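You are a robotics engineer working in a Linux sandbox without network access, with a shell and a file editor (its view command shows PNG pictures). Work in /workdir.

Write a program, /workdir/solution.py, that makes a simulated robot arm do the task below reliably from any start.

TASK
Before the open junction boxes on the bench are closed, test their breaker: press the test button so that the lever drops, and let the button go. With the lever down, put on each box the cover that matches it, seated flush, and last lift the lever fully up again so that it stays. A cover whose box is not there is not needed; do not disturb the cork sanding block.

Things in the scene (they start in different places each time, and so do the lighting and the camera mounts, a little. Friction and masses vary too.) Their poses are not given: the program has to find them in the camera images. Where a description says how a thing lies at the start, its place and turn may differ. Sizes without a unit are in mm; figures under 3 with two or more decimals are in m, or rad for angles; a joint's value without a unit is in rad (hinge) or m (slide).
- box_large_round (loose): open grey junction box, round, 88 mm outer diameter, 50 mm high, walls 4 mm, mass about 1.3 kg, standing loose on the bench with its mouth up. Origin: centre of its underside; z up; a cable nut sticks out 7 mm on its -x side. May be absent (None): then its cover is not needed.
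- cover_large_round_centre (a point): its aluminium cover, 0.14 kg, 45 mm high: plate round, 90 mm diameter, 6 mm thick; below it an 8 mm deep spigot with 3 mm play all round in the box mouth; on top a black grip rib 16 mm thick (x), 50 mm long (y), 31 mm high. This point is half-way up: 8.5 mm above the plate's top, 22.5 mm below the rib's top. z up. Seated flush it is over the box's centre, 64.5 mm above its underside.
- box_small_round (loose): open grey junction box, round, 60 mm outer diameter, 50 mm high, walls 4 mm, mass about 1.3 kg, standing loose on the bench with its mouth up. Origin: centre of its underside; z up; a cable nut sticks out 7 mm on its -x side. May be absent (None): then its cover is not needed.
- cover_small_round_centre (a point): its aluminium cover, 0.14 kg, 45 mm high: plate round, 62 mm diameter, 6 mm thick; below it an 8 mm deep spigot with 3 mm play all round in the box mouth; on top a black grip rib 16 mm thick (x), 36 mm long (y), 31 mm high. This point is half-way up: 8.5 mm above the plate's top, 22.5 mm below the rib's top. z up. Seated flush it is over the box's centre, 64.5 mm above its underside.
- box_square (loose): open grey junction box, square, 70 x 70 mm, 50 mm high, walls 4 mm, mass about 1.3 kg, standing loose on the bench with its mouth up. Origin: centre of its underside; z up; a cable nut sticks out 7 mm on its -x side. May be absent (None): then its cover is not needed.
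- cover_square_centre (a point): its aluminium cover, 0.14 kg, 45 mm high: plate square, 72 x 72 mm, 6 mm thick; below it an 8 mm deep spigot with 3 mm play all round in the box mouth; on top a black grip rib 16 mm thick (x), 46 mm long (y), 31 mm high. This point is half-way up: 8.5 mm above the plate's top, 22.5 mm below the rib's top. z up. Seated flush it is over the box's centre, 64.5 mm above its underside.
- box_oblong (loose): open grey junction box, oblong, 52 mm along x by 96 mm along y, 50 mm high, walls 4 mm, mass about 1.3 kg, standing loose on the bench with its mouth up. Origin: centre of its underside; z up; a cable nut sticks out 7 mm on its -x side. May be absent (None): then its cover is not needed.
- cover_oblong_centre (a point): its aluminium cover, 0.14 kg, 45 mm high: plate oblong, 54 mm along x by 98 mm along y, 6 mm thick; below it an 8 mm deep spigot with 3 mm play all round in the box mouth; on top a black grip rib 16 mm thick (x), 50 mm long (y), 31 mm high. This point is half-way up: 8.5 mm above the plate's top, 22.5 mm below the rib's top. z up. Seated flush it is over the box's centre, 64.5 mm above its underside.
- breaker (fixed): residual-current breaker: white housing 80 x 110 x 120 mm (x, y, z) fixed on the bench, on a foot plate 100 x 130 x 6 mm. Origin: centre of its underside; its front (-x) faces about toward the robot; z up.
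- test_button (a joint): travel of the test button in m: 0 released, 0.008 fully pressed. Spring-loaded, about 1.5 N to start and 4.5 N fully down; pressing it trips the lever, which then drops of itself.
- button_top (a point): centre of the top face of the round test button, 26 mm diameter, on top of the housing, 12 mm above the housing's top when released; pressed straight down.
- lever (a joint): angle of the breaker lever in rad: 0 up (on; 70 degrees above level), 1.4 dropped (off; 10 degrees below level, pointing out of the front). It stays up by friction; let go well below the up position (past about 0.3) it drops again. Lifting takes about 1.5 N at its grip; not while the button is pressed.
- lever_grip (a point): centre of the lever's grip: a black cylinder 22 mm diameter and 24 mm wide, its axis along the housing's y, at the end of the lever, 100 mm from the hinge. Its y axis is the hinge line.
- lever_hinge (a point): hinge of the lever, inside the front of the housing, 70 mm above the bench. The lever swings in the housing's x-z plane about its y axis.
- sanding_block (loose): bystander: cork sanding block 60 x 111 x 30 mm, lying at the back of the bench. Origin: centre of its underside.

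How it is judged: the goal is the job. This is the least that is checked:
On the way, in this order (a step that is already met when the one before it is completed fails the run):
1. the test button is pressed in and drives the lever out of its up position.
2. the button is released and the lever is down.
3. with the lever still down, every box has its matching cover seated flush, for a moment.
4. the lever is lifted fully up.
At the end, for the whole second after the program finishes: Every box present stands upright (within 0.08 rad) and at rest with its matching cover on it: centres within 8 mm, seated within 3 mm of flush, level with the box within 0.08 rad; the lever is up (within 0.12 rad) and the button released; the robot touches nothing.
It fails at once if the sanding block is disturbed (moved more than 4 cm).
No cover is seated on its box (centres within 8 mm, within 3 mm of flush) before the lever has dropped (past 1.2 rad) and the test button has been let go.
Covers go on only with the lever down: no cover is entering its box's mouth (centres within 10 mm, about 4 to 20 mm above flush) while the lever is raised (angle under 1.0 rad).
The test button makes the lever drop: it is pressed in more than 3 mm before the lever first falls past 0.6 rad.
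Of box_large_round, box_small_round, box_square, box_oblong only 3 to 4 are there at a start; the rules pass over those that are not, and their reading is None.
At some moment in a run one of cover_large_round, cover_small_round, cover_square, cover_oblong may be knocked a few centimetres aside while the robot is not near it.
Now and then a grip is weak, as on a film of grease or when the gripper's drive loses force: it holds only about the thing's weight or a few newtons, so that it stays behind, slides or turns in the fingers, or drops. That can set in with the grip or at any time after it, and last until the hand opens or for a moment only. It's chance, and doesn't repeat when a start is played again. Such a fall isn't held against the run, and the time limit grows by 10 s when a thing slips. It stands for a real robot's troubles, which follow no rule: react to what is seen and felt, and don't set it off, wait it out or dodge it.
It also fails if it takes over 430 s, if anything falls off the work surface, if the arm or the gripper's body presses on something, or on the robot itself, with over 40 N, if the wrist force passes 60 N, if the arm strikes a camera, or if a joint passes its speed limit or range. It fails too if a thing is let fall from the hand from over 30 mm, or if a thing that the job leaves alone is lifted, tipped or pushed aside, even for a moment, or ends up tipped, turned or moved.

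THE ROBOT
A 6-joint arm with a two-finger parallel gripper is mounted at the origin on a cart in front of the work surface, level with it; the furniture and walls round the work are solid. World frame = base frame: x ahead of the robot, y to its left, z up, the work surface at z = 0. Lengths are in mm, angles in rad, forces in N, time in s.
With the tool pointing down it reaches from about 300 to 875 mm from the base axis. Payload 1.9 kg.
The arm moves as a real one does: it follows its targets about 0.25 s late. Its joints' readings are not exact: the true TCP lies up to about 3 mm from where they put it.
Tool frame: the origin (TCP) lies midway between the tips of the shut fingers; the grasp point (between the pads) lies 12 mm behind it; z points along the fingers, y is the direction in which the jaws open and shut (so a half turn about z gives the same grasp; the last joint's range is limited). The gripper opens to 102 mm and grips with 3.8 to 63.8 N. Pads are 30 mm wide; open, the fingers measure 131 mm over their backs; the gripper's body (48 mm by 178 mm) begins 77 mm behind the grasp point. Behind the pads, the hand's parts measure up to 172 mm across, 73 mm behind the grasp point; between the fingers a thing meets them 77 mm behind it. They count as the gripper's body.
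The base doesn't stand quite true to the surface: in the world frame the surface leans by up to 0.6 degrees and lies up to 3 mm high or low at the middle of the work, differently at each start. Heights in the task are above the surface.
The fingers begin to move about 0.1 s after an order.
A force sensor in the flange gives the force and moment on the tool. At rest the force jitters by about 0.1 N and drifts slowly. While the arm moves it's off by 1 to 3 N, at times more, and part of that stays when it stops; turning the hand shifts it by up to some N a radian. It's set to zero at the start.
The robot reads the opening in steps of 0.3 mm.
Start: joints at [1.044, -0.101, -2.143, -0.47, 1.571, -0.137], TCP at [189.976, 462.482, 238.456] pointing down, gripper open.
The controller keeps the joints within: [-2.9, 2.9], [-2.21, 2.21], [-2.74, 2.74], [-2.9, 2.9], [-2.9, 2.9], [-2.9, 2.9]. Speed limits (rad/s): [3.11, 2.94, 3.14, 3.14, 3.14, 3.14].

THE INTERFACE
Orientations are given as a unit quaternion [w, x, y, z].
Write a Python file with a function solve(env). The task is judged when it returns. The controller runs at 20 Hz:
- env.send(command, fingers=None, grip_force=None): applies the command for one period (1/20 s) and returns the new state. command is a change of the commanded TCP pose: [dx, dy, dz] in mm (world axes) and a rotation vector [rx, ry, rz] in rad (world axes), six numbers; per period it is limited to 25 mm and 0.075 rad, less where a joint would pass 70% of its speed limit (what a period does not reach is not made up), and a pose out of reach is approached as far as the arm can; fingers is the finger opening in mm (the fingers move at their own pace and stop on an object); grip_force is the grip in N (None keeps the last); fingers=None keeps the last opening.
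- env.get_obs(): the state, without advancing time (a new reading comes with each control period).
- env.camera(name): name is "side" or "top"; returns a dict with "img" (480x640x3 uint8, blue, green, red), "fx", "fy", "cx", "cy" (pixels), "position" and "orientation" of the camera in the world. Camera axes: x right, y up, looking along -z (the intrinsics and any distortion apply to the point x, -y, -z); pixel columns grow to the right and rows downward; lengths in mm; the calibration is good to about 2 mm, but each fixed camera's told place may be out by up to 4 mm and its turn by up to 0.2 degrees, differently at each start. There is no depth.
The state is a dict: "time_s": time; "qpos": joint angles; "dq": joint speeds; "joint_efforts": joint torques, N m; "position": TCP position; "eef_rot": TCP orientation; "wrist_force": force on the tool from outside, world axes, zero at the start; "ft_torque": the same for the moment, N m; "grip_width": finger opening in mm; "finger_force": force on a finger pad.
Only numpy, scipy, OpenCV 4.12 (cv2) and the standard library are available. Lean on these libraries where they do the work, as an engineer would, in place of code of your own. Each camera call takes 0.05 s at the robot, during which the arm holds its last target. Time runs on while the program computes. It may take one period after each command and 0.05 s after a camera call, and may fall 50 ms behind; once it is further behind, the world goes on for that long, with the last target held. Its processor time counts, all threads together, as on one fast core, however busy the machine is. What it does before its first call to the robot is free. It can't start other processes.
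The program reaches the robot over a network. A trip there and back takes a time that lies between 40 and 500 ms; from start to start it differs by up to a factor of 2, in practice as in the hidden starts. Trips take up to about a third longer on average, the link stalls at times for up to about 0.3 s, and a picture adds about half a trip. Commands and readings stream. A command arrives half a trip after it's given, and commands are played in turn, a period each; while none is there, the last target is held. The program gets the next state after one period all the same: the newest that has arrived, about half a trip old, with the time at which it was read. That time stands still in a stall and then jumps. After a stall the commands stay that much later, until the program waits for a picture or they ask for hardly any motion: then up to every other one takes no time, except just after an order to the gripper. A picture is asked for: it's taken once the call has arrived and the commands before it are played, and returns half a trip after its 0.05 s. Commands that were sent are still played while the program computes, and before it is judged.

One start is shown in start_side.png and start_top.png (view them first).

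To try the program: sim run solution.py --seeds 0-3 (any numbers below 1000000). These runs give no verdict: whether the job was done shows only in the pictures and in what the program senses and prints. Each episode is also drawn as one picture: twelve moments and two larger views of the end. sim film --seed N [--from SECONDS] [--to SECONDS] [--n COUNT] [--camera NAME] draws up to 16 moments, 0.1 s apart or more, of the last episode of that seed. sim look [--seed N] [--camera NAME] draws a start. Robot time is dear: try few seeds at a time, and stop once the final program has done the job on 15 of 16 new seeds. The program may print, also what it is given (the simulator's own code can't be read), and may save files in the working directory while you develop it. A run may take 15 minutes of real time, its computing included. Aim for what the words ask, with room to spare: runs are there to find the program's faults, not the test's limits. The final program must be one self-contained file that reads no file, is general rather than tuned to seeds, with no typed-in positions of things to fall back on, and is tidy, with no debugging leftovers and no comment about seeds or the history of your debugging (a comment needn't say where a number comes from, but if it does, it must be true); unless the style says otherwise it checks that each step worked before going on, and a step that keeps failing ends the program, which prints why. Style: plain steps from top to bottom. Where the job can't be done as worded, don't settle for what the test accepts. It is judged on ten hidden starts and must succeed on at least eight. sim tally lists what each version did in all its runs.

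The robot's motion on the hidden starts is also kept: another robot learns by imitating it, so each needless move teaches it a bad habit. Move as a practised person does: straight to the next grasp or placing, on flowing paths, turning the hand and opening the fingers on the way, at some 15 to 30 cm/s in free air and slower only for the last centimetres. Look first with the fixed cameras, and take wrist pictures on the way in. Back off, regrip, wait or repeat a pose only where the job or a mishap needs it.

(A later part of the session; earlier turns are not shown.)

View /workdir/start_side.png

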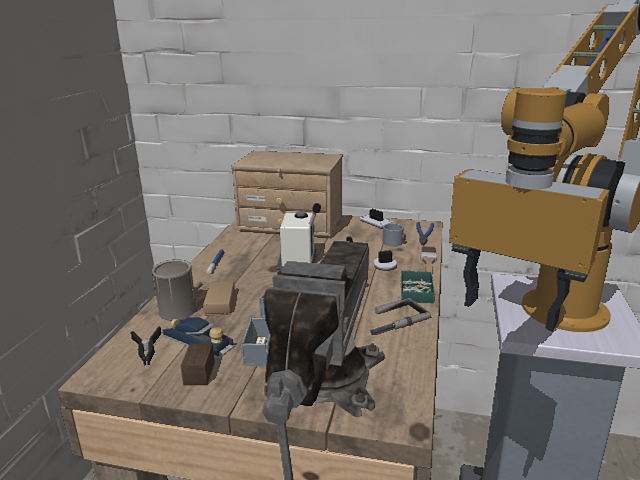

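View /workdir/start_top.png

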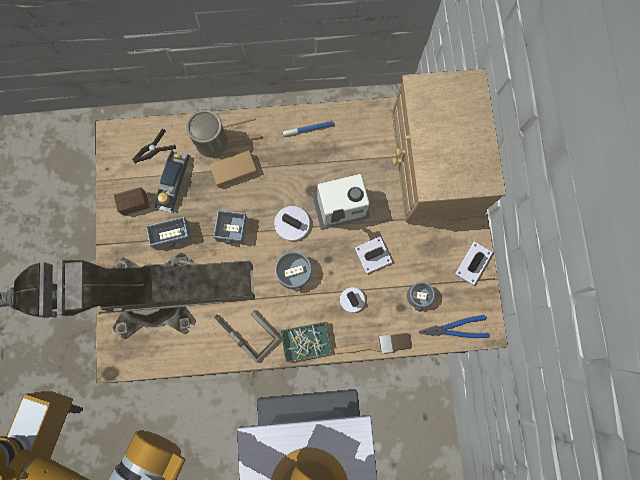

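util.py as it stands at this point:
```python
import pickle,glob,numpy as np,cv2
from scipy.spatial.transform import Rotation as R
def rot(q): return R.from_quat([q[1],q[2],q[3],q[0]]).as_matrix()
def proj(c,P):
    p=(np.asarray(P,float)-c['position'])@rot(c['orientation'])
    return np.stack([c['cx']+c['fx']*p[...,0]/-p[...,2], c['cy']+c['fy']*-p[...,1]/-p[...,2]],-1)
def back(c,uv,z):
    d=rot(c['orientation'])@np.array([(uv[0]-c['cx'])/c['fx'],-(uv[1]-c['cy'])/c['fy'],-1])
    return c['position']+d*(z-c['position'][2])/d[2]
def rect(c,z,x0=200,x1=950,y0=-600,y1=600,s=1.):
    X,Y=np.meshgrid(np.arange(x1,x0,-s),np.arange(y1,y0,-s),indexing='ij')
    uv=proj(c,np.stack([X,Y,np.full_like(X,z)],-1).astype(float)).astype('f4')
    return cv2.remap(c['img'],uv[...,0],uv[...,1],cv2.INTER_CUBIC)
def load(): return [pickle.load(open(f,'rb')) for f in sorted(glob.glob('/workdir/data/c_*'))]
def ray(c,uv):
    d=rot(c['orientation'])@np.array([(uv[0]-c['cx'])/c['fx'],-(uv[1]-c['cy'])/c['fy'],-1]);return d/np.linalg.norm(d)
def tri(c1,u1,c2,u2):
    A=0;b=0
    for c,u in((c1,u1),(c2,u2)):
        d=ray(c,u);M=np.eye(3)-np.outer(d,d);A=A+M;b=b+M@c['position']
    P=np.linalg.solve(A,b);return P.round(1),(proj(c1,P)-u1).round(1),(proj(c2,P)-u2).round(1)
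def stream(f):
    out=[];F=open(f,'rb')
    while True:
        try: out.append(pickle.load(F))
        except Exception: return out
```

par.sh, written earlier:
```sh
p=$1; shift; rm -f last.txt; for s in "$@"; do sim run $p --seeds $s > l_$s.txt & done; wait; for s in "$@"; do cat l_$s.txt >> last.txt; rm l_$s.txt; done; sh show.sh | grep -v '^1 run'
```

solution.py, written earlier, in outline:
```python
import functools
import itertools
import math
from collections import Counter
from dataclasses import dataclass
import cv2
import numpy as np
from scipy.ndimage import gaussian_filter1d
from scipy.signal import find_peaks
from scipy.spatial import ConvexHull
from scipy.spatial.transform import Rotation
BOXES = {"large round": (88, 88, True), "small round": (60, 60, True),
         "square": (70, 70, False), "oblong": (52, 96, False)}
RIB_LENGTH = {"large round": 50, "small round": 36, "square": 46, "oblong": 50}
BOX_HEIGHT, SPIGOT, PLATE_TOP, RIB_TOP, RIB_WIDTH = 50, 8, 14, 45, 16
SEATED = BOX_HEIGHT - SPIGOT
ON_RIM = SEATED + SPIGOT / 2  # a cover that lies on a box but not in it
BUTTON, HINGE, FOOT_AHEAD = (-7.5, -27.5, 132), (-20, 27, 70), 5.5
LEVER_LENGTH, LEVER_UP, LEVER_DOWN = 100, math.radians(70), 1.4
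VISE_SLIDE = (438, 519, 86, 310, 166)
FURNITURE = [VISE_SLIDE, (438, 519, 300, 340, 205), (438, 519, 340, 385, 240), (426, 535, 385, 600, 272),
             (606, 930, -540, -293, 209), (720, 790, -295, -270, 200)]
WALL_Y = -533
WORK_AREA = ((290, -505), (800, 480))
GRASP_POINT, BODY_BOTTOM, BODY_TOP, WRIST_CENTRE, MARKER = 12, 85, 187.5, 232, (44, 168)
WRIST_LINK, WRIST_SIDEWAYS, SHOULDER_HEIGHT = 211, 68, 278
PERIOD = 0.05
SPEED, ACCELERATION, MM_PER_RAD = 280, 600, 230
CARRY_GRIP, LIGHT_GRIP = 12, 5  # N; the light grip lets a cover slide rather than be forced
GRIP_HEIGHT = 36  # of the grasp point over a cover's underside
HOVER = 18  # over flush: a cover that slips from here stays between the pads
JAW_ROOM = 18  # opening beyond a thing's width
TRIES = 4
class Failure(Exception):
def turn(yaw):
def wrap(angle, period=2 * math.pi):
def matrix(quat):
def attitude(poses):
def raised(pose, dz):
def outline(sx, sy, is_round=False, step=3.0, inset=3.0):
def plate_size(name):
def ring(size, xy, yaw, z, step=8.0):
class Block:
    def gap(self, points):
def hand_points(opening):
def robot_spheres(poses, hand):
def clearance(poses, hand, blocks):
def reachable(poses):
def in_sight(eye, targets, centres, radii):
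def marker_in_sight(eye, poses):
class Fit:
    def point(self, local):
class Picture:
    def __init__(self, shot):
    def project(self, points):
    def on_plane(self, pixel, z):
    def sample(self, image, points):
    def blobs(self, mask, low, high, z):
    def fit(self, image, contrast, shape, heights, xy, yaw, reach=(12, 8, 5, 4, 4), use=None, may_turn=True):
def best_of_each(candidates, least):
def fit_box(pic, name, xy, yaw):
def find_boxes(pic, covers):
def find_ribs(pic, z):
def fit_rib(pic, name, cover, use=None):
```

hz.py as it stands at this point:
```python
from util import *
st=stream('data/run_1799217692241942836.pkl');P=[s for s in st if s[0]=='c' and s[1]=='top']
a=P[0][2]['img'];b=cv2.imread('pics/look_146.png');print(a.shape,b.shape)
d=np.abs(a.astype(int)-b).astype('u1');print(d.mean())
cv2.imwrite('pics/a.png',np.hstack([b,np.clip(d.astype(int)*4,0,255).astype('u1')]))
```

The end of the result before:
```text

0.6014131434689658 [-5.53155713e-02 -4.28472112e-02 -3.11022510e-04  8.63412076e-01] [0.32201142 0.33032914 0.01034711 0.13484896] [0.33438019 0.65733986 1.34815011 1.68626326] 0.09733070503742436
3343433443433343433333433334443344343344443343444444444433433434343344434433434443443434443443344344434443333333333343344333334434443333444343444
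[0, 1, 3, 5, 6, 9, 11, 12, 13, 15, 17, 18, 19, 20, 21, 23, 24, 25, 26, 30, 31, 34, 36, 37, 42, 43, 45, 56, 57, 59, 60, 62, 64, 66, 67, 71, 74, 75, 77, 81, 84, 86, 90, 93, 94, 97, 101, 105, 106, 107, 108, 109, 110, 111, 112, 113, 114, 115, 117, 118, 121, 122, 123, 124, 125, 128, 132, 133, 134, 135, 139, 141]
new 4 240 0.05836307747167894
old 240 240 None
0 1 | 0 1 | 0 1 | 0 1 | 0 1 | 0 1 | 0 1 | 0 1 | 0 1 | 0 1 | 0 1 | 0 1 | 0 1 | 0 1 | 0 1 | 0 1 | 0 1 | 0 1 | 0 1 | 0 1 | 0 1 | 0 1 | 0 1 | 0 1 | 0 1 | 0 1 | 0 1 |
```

```bash
cd /workdir && sh par.sh dev.py 300 56 26 137
```

```text
seed 300: ran (53.42 s, 0.43 s of it while the program computed)
  {'wrist_N': 11.87, 'joint_speed': 0.25}
    /workdir/data/run_1799217981108051772.pkl
    51.9 done: the breaker is tested, all boxes are closed and the lever is up
seed 300 drawn, picture: /workdir/pics/film_40_300.png
seed 56: ran (61.23 s, 0.61 s of it while the program computed)
  {'wrist_N': 10.64, 'joint_speed': 0.41}
    /workdir/data/run_1799217981477505263.pkl
    59.8 done: the breaker is tested, all boxes are closed and the lever is up
seed 56 drawn, picture: /workdir/pics/film_39_56.png
seed 26: ran (61.76 s, 0.74 s of it while the program computed)
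  {'wrist_N': 11.99, 'joint_speed': 0.35}
    /workdir/data/run_1799217981447811830.pkl
    1.7 the small round cover lies in the lever's way: moving it aside
    60.2 done: the breaker is tested, all boxes are closed and the lever is up
seed 26 drawn, picture: /workdir/pics/film_41_26.png
seed 137: ran (60.98 s, 0.65 s of it while the program computed)
  {'wrist_N': 9.59, 'joint_speed': 0.41}
    /workdir/data/run_1799217981742323943.pkl
    1.3 the small round cover lies in the lever's way: moving it aside
    59.5 done: the breaker is tested, all boxes are closed and the lever is up
seed 137 drawn, picture: /workdir/pics/film_38_137.png
```

View /workdir/pics/film_39_56.png

```bash
cd /workdir && cat > so.py <<'EOF'
# which starts need the slide-out, and which a push / relocation
import pickle,numpy as np
import solution as S
from util import *
side=[s for s in stream('data/run_1799217981108051772.pkl') if s[0]=='c' and s[1]=='side'][0][2]
L=pickle.load(open('looks.pkl','rb'));push=[];mv=[];sl=[]
for i,c in enumerate(L):
    sc=S.Scene(S.Picture(c),S.Picture(side));lever=sc.lever_blocks()
    for n,b in sc.boxes.items():
        cv=sc.covers[n];u=S.cover_underside(sc,n)
        if S.gap_to(lever,S.ring(S.BOXES[n],sc.to_arm(b.point((0,0,0)))[:2],b.yaw,0,step=3))<9: push.append(i)
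        rg=S.gap_to(lever,S.ring((16,S.RIB_LENGTH[n],False),u[:2],cv.yaw,0))
        if rg<3 or (rg<45 and S.choose_grasp(sc,n,1.).room<5): mv.append(i)
        elif S.gap_to(lever,S.ring(S.plate_size(n),u[:2],cv.yaw,0))<=5: sl.append(i)
print(len(L),'push',push,'move',mv,'slide',sl)
EOF
python3 so.py
```

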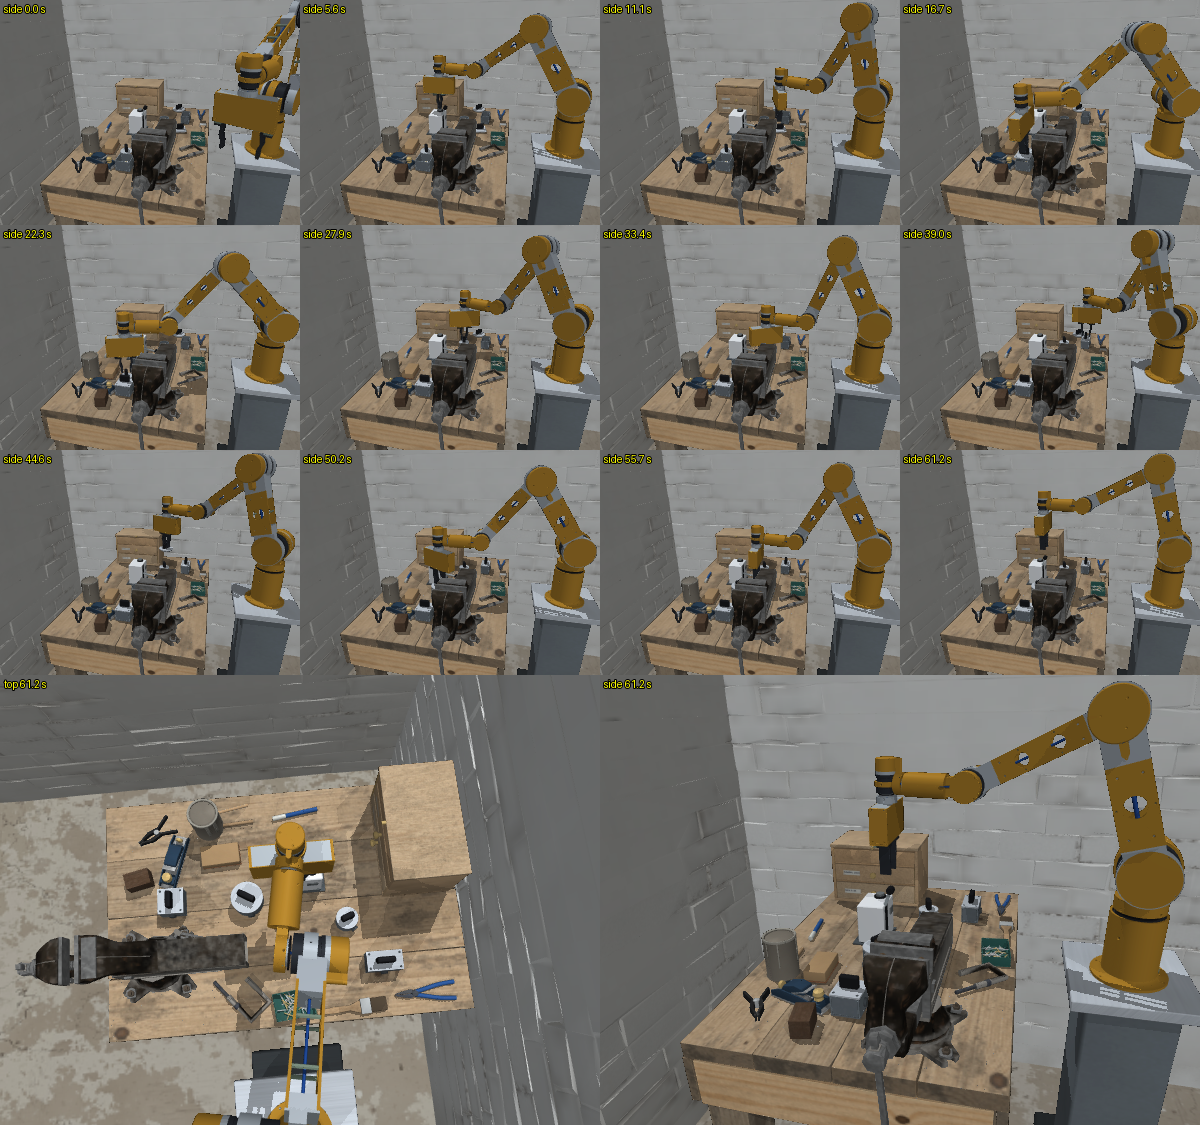

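```text
145 push [2, 5, 22, 25, 48, 54, 83, 90, 96, 110, 130] move [7, 17, 32, 82, 84, 95, 103, 120, 128, 137] slide [47, 105, 115, 132]
```

```bash
cd /workdir && md5sum solution.py; for g in "400 401 402 403" "404 405 406 407"; do for s in $g; do sim run solution.py --seeds $s > f_$s.txt 2>&1 & done; wait; done; cat f_40[0-7].txt | grep -v -e '^1 run' -e printed | sed 's/peaks.*{/{/'
```

```text
e89b2ccf38d5721f4ae5eb9c00ea74b4  solution.py
seed 400: ran (51.69 s, 0.6 s of it while the program computed)
  {'wrist_N': 9.31, 'joint_speed': 0.35}
    done: the breaker is tested, all boxes are closed and the lever is up
seed 400 drawn, picture: /workdir/pics/film_44_400.png
seed 401: ran (56.53 s, 0.43 s of it while the program computed)
  {'wrist_N': 15.91, 'joint_speed': 0.39}
    the large round box stands in the lever's way: pushing it 74 mm aside
    done: the breaker is tested, all boxes are closed and the lever is up
seed 401 drawn, picture: /workdir/pics/film_43_401.png
seed 402: ran (63.59 s, 0.32 s of it while the program computed)
  {'wrist_N': 9.78, 'joint_speed': 0.36}
    done: the breaker is tested, all boxes are closed and the lever is up
seed 402 drawn, picture: /workdir/pics/film_45_402.png
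seed 403: ran (58.08 s, 0.72 s of it while the program computed)
  {'wrist_N': 11.29, 'joint_speed': 0.36}
    the square cover slipped from the fingers
    done: the breaker is tested, all boxes are closed and the lever is up
seed 403 drawn, picture: /workdir/pics/film_42_403.png
seed 404: ran (62.24 s, 0.34 s of it while the program computed)
  {'wrist_N': 9.45, 'joint_speed': 0.42}
    done: the breaker is tested, all boxes are closed and the lever is up
seed 404 drawn, picture: /workdir/pics/film_48_404.png
seed 405: ran (50.93 s, 0.26 s of it while the program computed)
  {'wrist_N': 19.61, 'joint_speed': 0.37}
    done: the breaker is tested, all boxes are closed and the lever is up
seed 405 drawn, picture: /workdir/pics/film_46_405.png
seed 406: ran (55.27 s, 0.5 s of it while the program computed)
  {'wrist_N': 9.83, 'joint_speed': 0.34}
    the square cover slipped from the fingers
    done: the breaker is tested, all boxes are closed and the lever is up
seed 406 drawn, picture: /workdir/pics/film_47_406.png
seed 407: ran (60.64 s, 0.42 s of it while the program computed)
  {'wrist_N': 11.29, 'joint_speed': 0.37}
    done: the breaker is tested, all boxes are closed and the lever is up
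seed 407 drawn, picture: /workdir/pics/film_49_407.png
```

```bash
cd /workdir && cat > ends.py <<'EOF'
import sys,glob,cv2,numpy as np
ims=[]
for s in sys.argv[1:]:
    im=cv2.imread(sorted(glob.glob('pics/film_*_%s.png'%s),key=lambda f:int(f.split('_')[1]))[-1])
    a=cv2.resize(im[790:1040,110:510],None,fx=1.4,fy=1.4,interpolation=2);b=cv2.resize(im[830:1040,790:1030],(400,350),interpolation=2)
    x=np.hstack([a,b]);cv2.putText(x,s,(5,22),0,.8,(0,0,255),2);ims.append(x)
cv2.imwrite('pics/a.png',np.vstack([np.hstack(ims[k:k+2]) for k in range(0,len(ims),2)]))
EOF
python3 ends.py 400 401 402 403 404 405 406 407
```

View /workdir/pics/a.png

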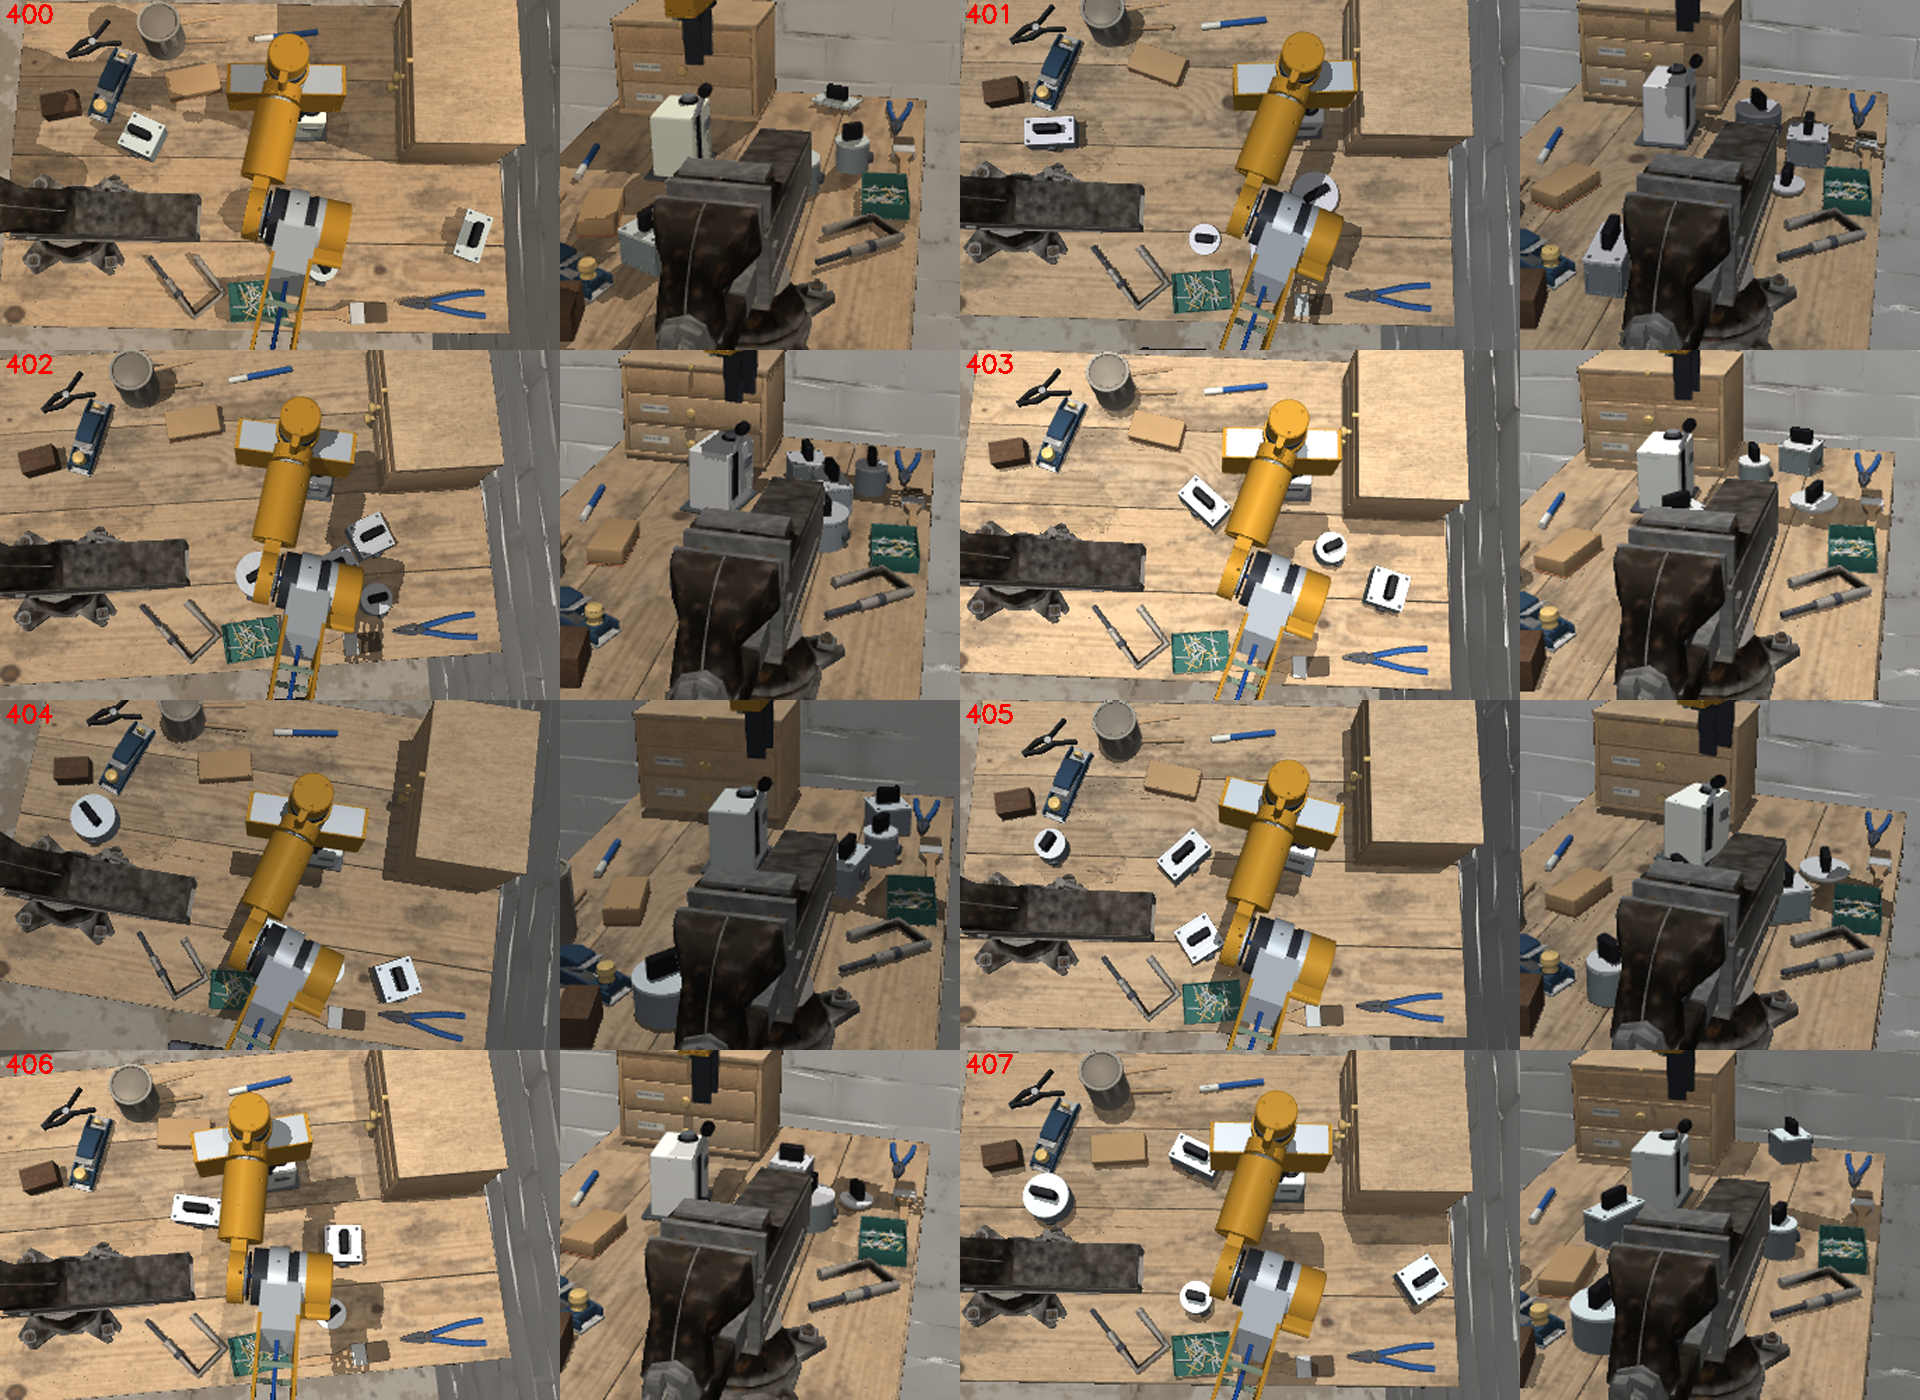

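```bash
cd /workdir && for g in "408 409 410 411" "412 413 414 415"; do for s in $g; do sim run solution.py --seeds $s > f_$s.txt 2>&1 & done; wait; done; cat f_40[89].txt f_41[0-5].txt | grep -v -e '^1 run' -e printed -e drawn | sed 's/peaks.*{/{/'; python3 ends.py 408 409 410 411 412 413 414 415; sim tally
```

View /workdir/pics/a.png

```text
seed 408: ran (50.73 s, 0.46 s of it while the program computed)
  {'wrist_N': 9.49, 'joint_speed': 0.35}
    done: the breaker is tested, all boxes are closed and the lever is up
seed 409: ran (62.73 s, 0.43 s of it while the program computed)
  {'wrist_N': 10.02, 'joint_speed': 0.33}
    done: the breaker is tested, all boxes are closed and the lever is up
seed 410: ran (59.33 s, 0.38 s of it while the program computed)
  {'wrist_N': 10.23, 'joint_speed': 0.33}
    done: the breaker is tested, all boxes are closed and the lever is up
seed 411: ran (51.5 s, 0.46 s of it while the program computed)
  {'wrist_N': 9.59, 'joint_speed': 0.25}
    done: the breaker is tested, all boxes are closed and the lever is up
seed 412: ran (3.08 s, 0.42 s of it while the program computed)
  {'wrist_N': 0.02, 'joint_speed': 0.0}
    stopped: there is no room to push the square box out of the lever's way
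seed 413: ran (53.99 s, 0.31 s of it while the program computed)
  {'wrist_N': 11.1, 'joint_speed': 0.38}
    done: the breaker is tested, all boxes are closed and the lever is up
seed 414: ran (63.44 s, 0.35 s of it while the program computed)
  {'wrist_N': 18.44, 'joint_speed': 0.3}
    done: the breaker is tested, all boxes are closed and the lever is up
seed 415: ran (64.38 s, 0.68 s of it while the program computed)
  {'wrist_N': 10.07, 'joint_speed': 0.36}
    the oblong cover is not where it was
    done: the breaker is tested, all boxes are closed and the lever is up
version 1, cap.py: 4 runs, on seeds 0-3; peak wrist force 0 N, highest fall 0 mm, largest shift of a thing to be left alone 0 mm
version 2, exp1.py: 1 runs, on seeds 0; peak wrist force 60 N, highest fall 0 mm, largest shift of a thing to be left alone 0 mm
version 3, exp1.py: 1 runs, on seeds 0; peak wrist force 24 N, highest fall 0 mm, largest shift of a thing to be left alone 0 mm
version 4, dev.py: 27 runs, on seeds 0-7,16,26,32,34,41,51,56,93,119,137,139,200-202,300; peak wrist force 63 N, highest fall 0 mm, largest shift of a thing to be left alone 0 mm
version 5, devm.py: 3 runs, on seeds 8-10; peak wrist force 18 N, highest fall 66 mm, largest shift of a thing to be left alone 0 mm
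version 6, solution.py: 4 runs, on seeds 300-303; peak wrist force 13 N, highest fall 0 mm, largest shift of a thing to be left alone 0 mm
version 7, dev2.py: 1 runs, on seeds 300; peak wrist force 6 N, highest fall 0 mm, largest shift of a thing to be left alone 0 mm
version 8, solution.py as it stands: 16 runs, on seeds 400-415; peak wrist force 20 N, highest fall 0 mm, largest shift of a thing to be left alone 0 mm
Traceback (most recent call last):
  File "/workdir/ends.py", line 4, in <module>
    im=cv2.imread(sorted(glob.glob('pics/film_*_%s.png'%s),key=lambda f:int(f.split('_')[1]))[-1])
                  ~~~~~~~~~~~~~~~~~~~~~~~~~~~~~~~~~~~~~~~~~~~~~~~~~~~~~~~~~~~~~~~~~~~~~~~~~~~^^^^
IndexError: list index out of range
```

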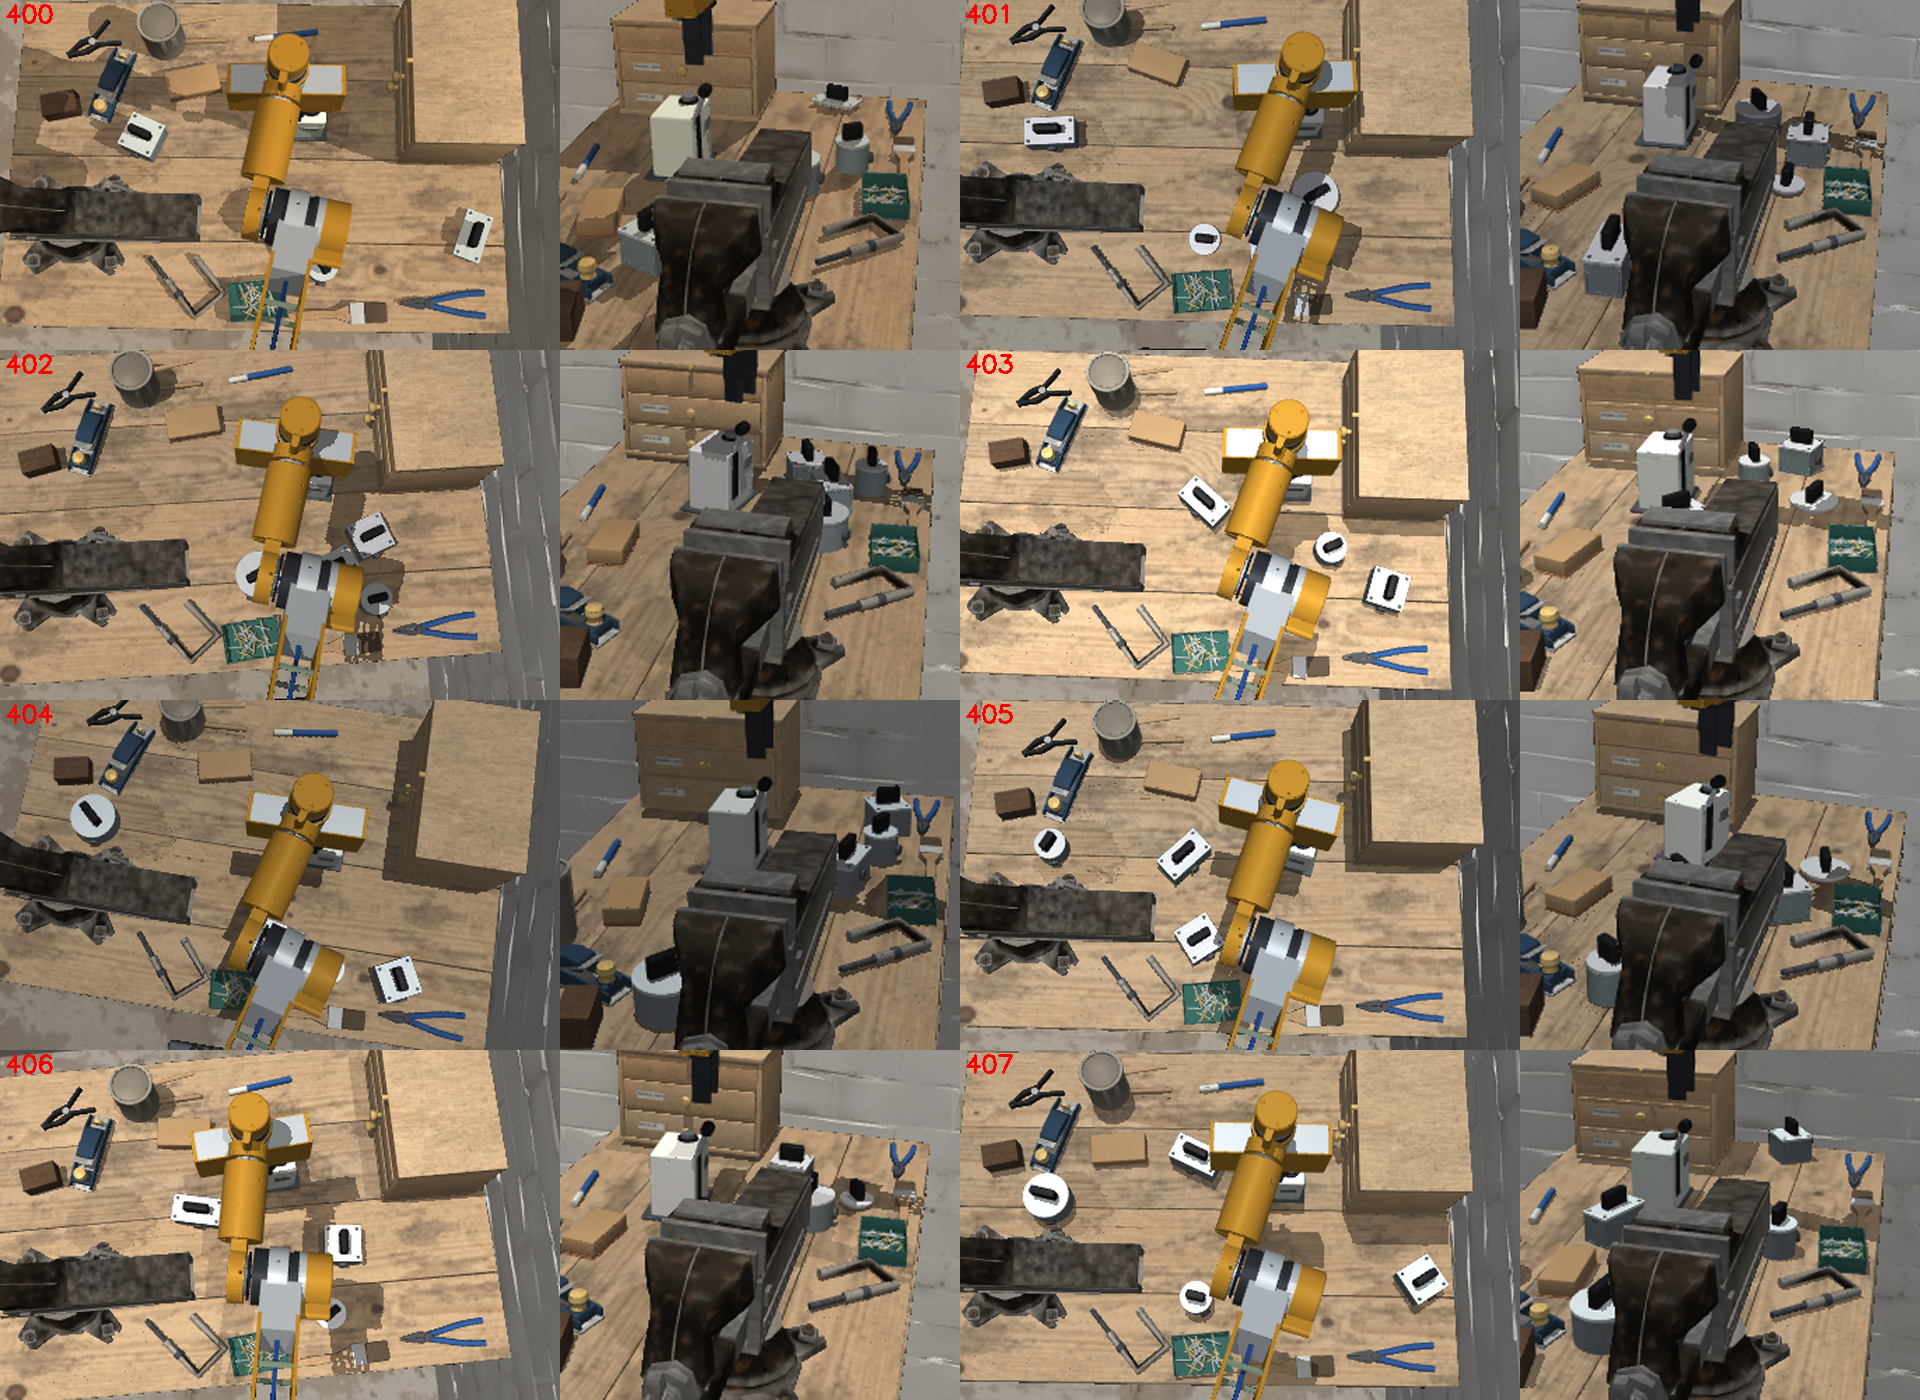

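```bash
cd /workdir && ls pics | grep -E '_4(08|09|1.)'; cat f_412.txt; python3 ends.py 408 409 410 411 413 414 415 415; sim look --seed 412 --camera top
```

View /workdir/pics/a.png

View /workdir/pics/look_147.png

```text
film_20_41.png
film_41_26.png
film_50_408.png
film_51_411.png
film_52_409.png
film_53_410.png
film_54_414.png
film_56_415.png
film_57_413.png
look_41.png
seed 412: ran (3.08 s, 0.42 s of it while the program computed)
  peaks (forces smoothed over 0.04 s; joint_speed as a share of its limit): {'wrist_N': 0.02, 'joint_speed': 0.0}
  printed:
    stopped: there is no room to push the square box out of the lever's way
1 run
picture: /workdir/pics/look_147.png
```

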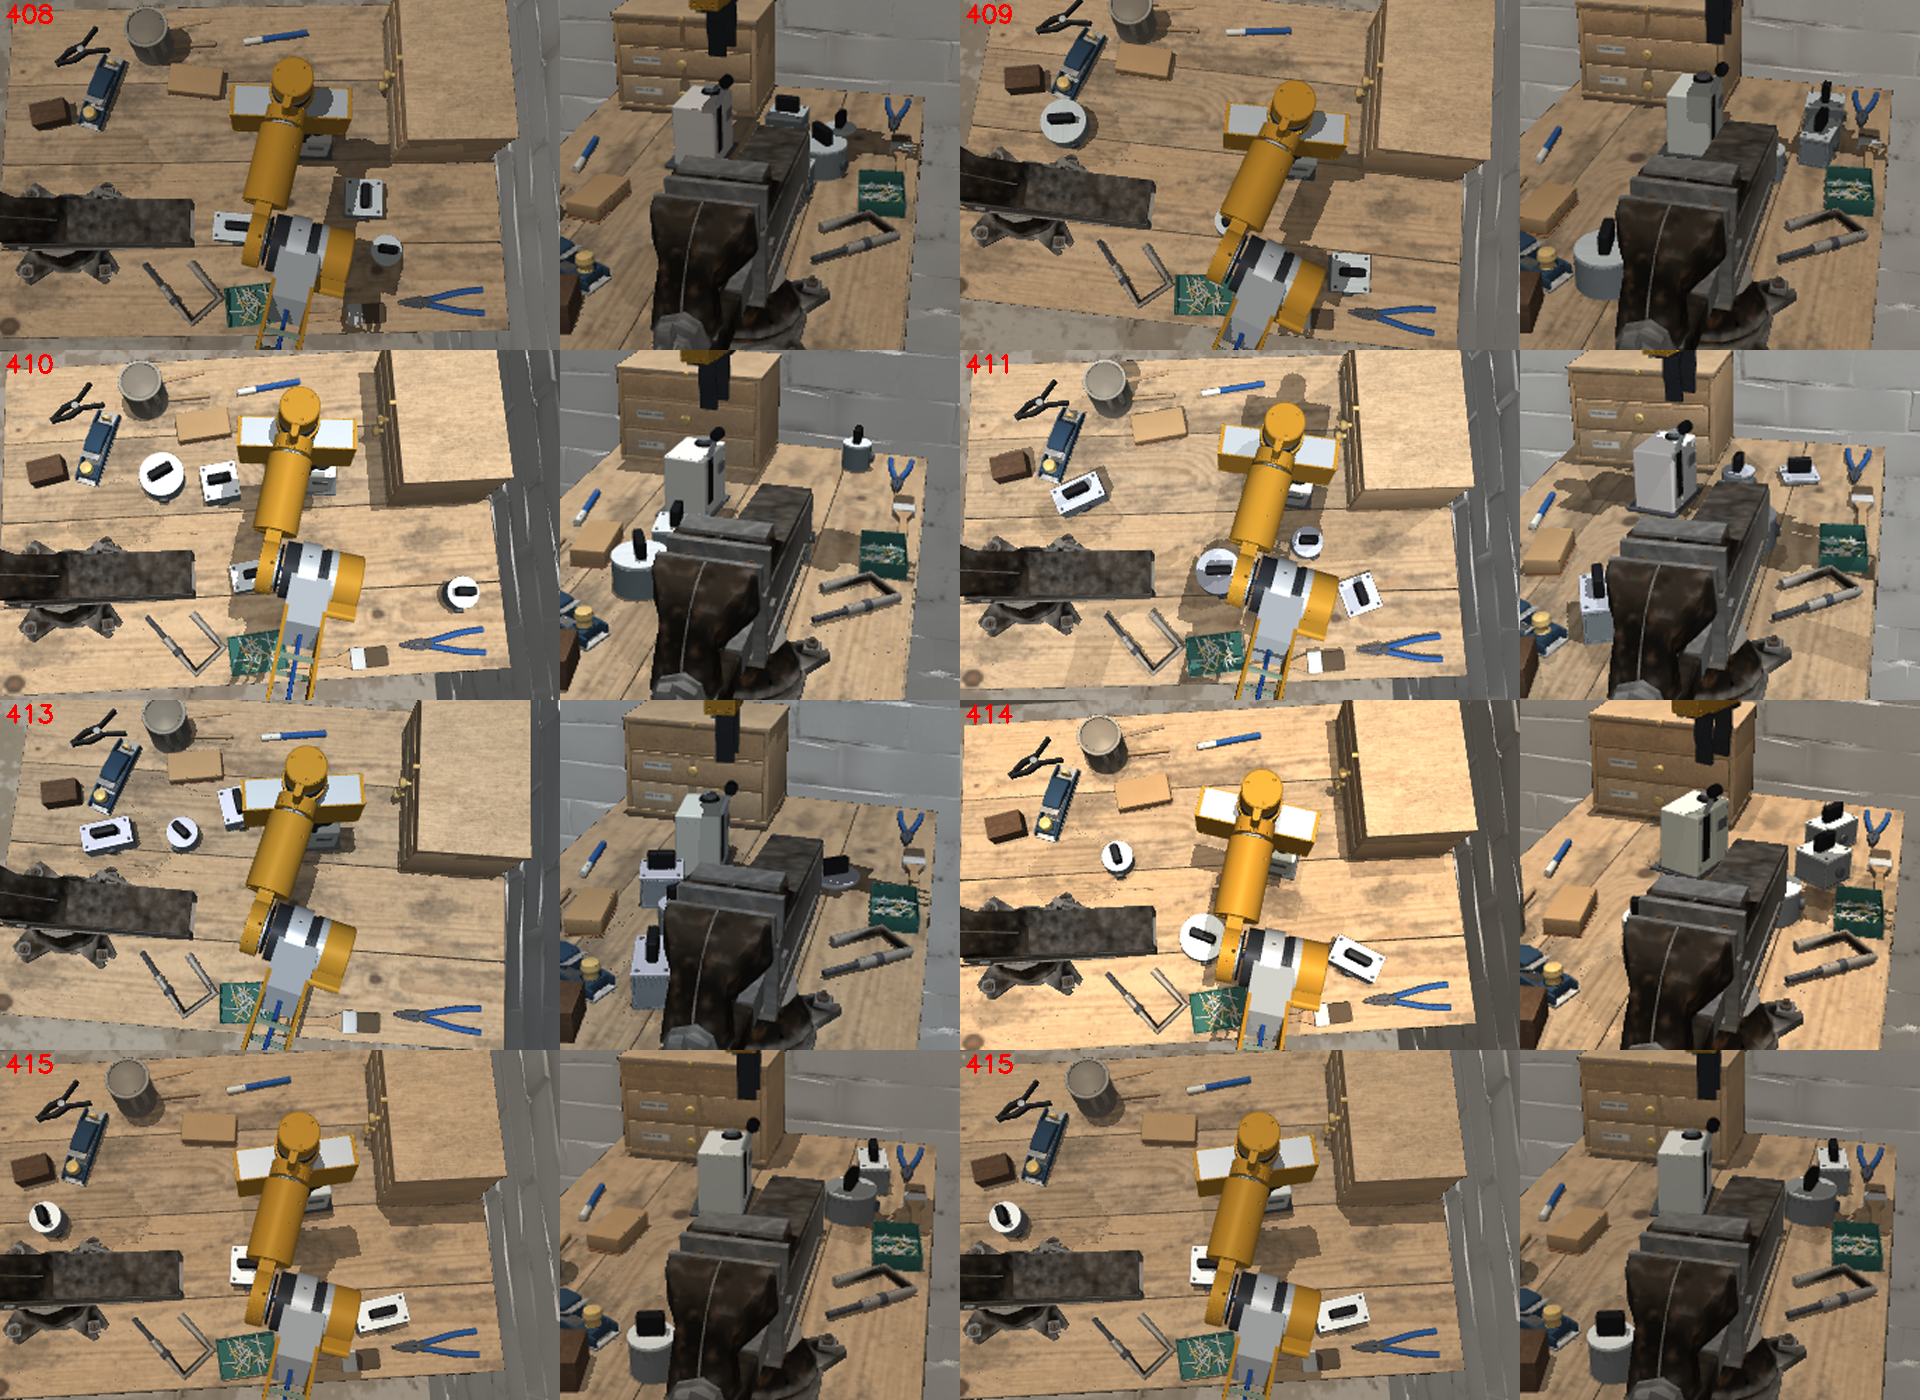

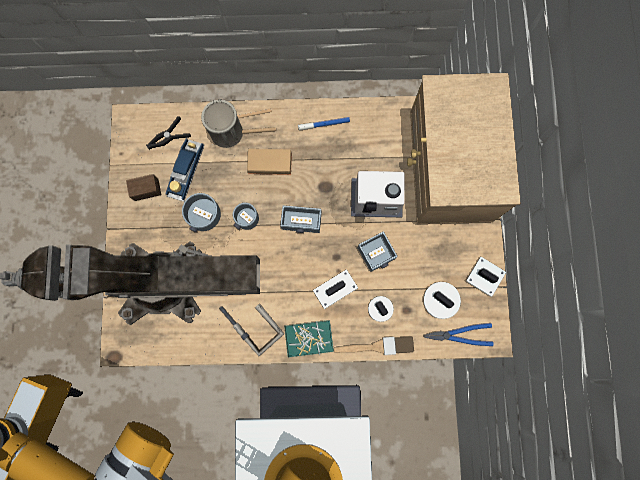

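```bash
cd /workdir && cat > ref.py <<'EOF'
import pickle,numpy as np
import solution as S
from util import *
side=[s for s in stream('data/run_1799217981108051772.pkl') if s[0]=='c' and s[1]=='side'][0][2]
class Go(Exception): pass
class A:
    pose=np.array([190,462,238,1.,0])
    def prepare_fingers(s,o): raise Go
S.print=lambda *a: None
L=pickle.load(open('looks.pkl','rb'));ok=[];no=[]
for i,c in enumerate(L):
    p=S.Picture(c);sc=S.Scene(p,S.Picture(side));lever=sc.lever_blocks()
    for n,b in sc.boxes.items():
        if S.gap_to(lever,S.ring(S.BOXES[n],sc.to_arm(b.point((0,0,0)))[:2],b.yaw,0,step=3))<9:
            try: S.push_box_aside(A(),sc,n,p)
            except Go: ok.append(i)
            except S.Failure: no.append((i,n))
print(len(L),'push found',ok,'refused',no)
EOF
python3 ref.py; md5sum solution.py; sed -n 1,22p solution.py
```

```text
145 push found [2, 22, 25, 48, 54, 83, 90, 96, 110, 130] refused [(5, 'large round')]
e89b2ccf38d5721f4ae5eb9c00ea74b4  solution.py
"""Test the breaker, close the junction boxes and switch the breaker on again.

Things are found by fitting their outlines in the top camera's picture. That camera and the arm
disagree by more than a spigot's play, so the pale top of the gripper is located in the picture
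taken before each grasp and each placing, and the difference is taken off.

Lengths are in mm, angles in rad. A hand pose is (x, y, z, yaw, tilt about the jaws' axis).
"""
import functools
import itertools
import math
from collections import Counter
from dataclasses import dataclass

import cv2
import numpy as np
from scipy.ndimage import gaussian_filter1d
from scipy.signal import find_peaks
from scipy.spatial import ConvexHull
from scipy.spatial.transform import Rotation

cv2.setNumThreads(1)
```

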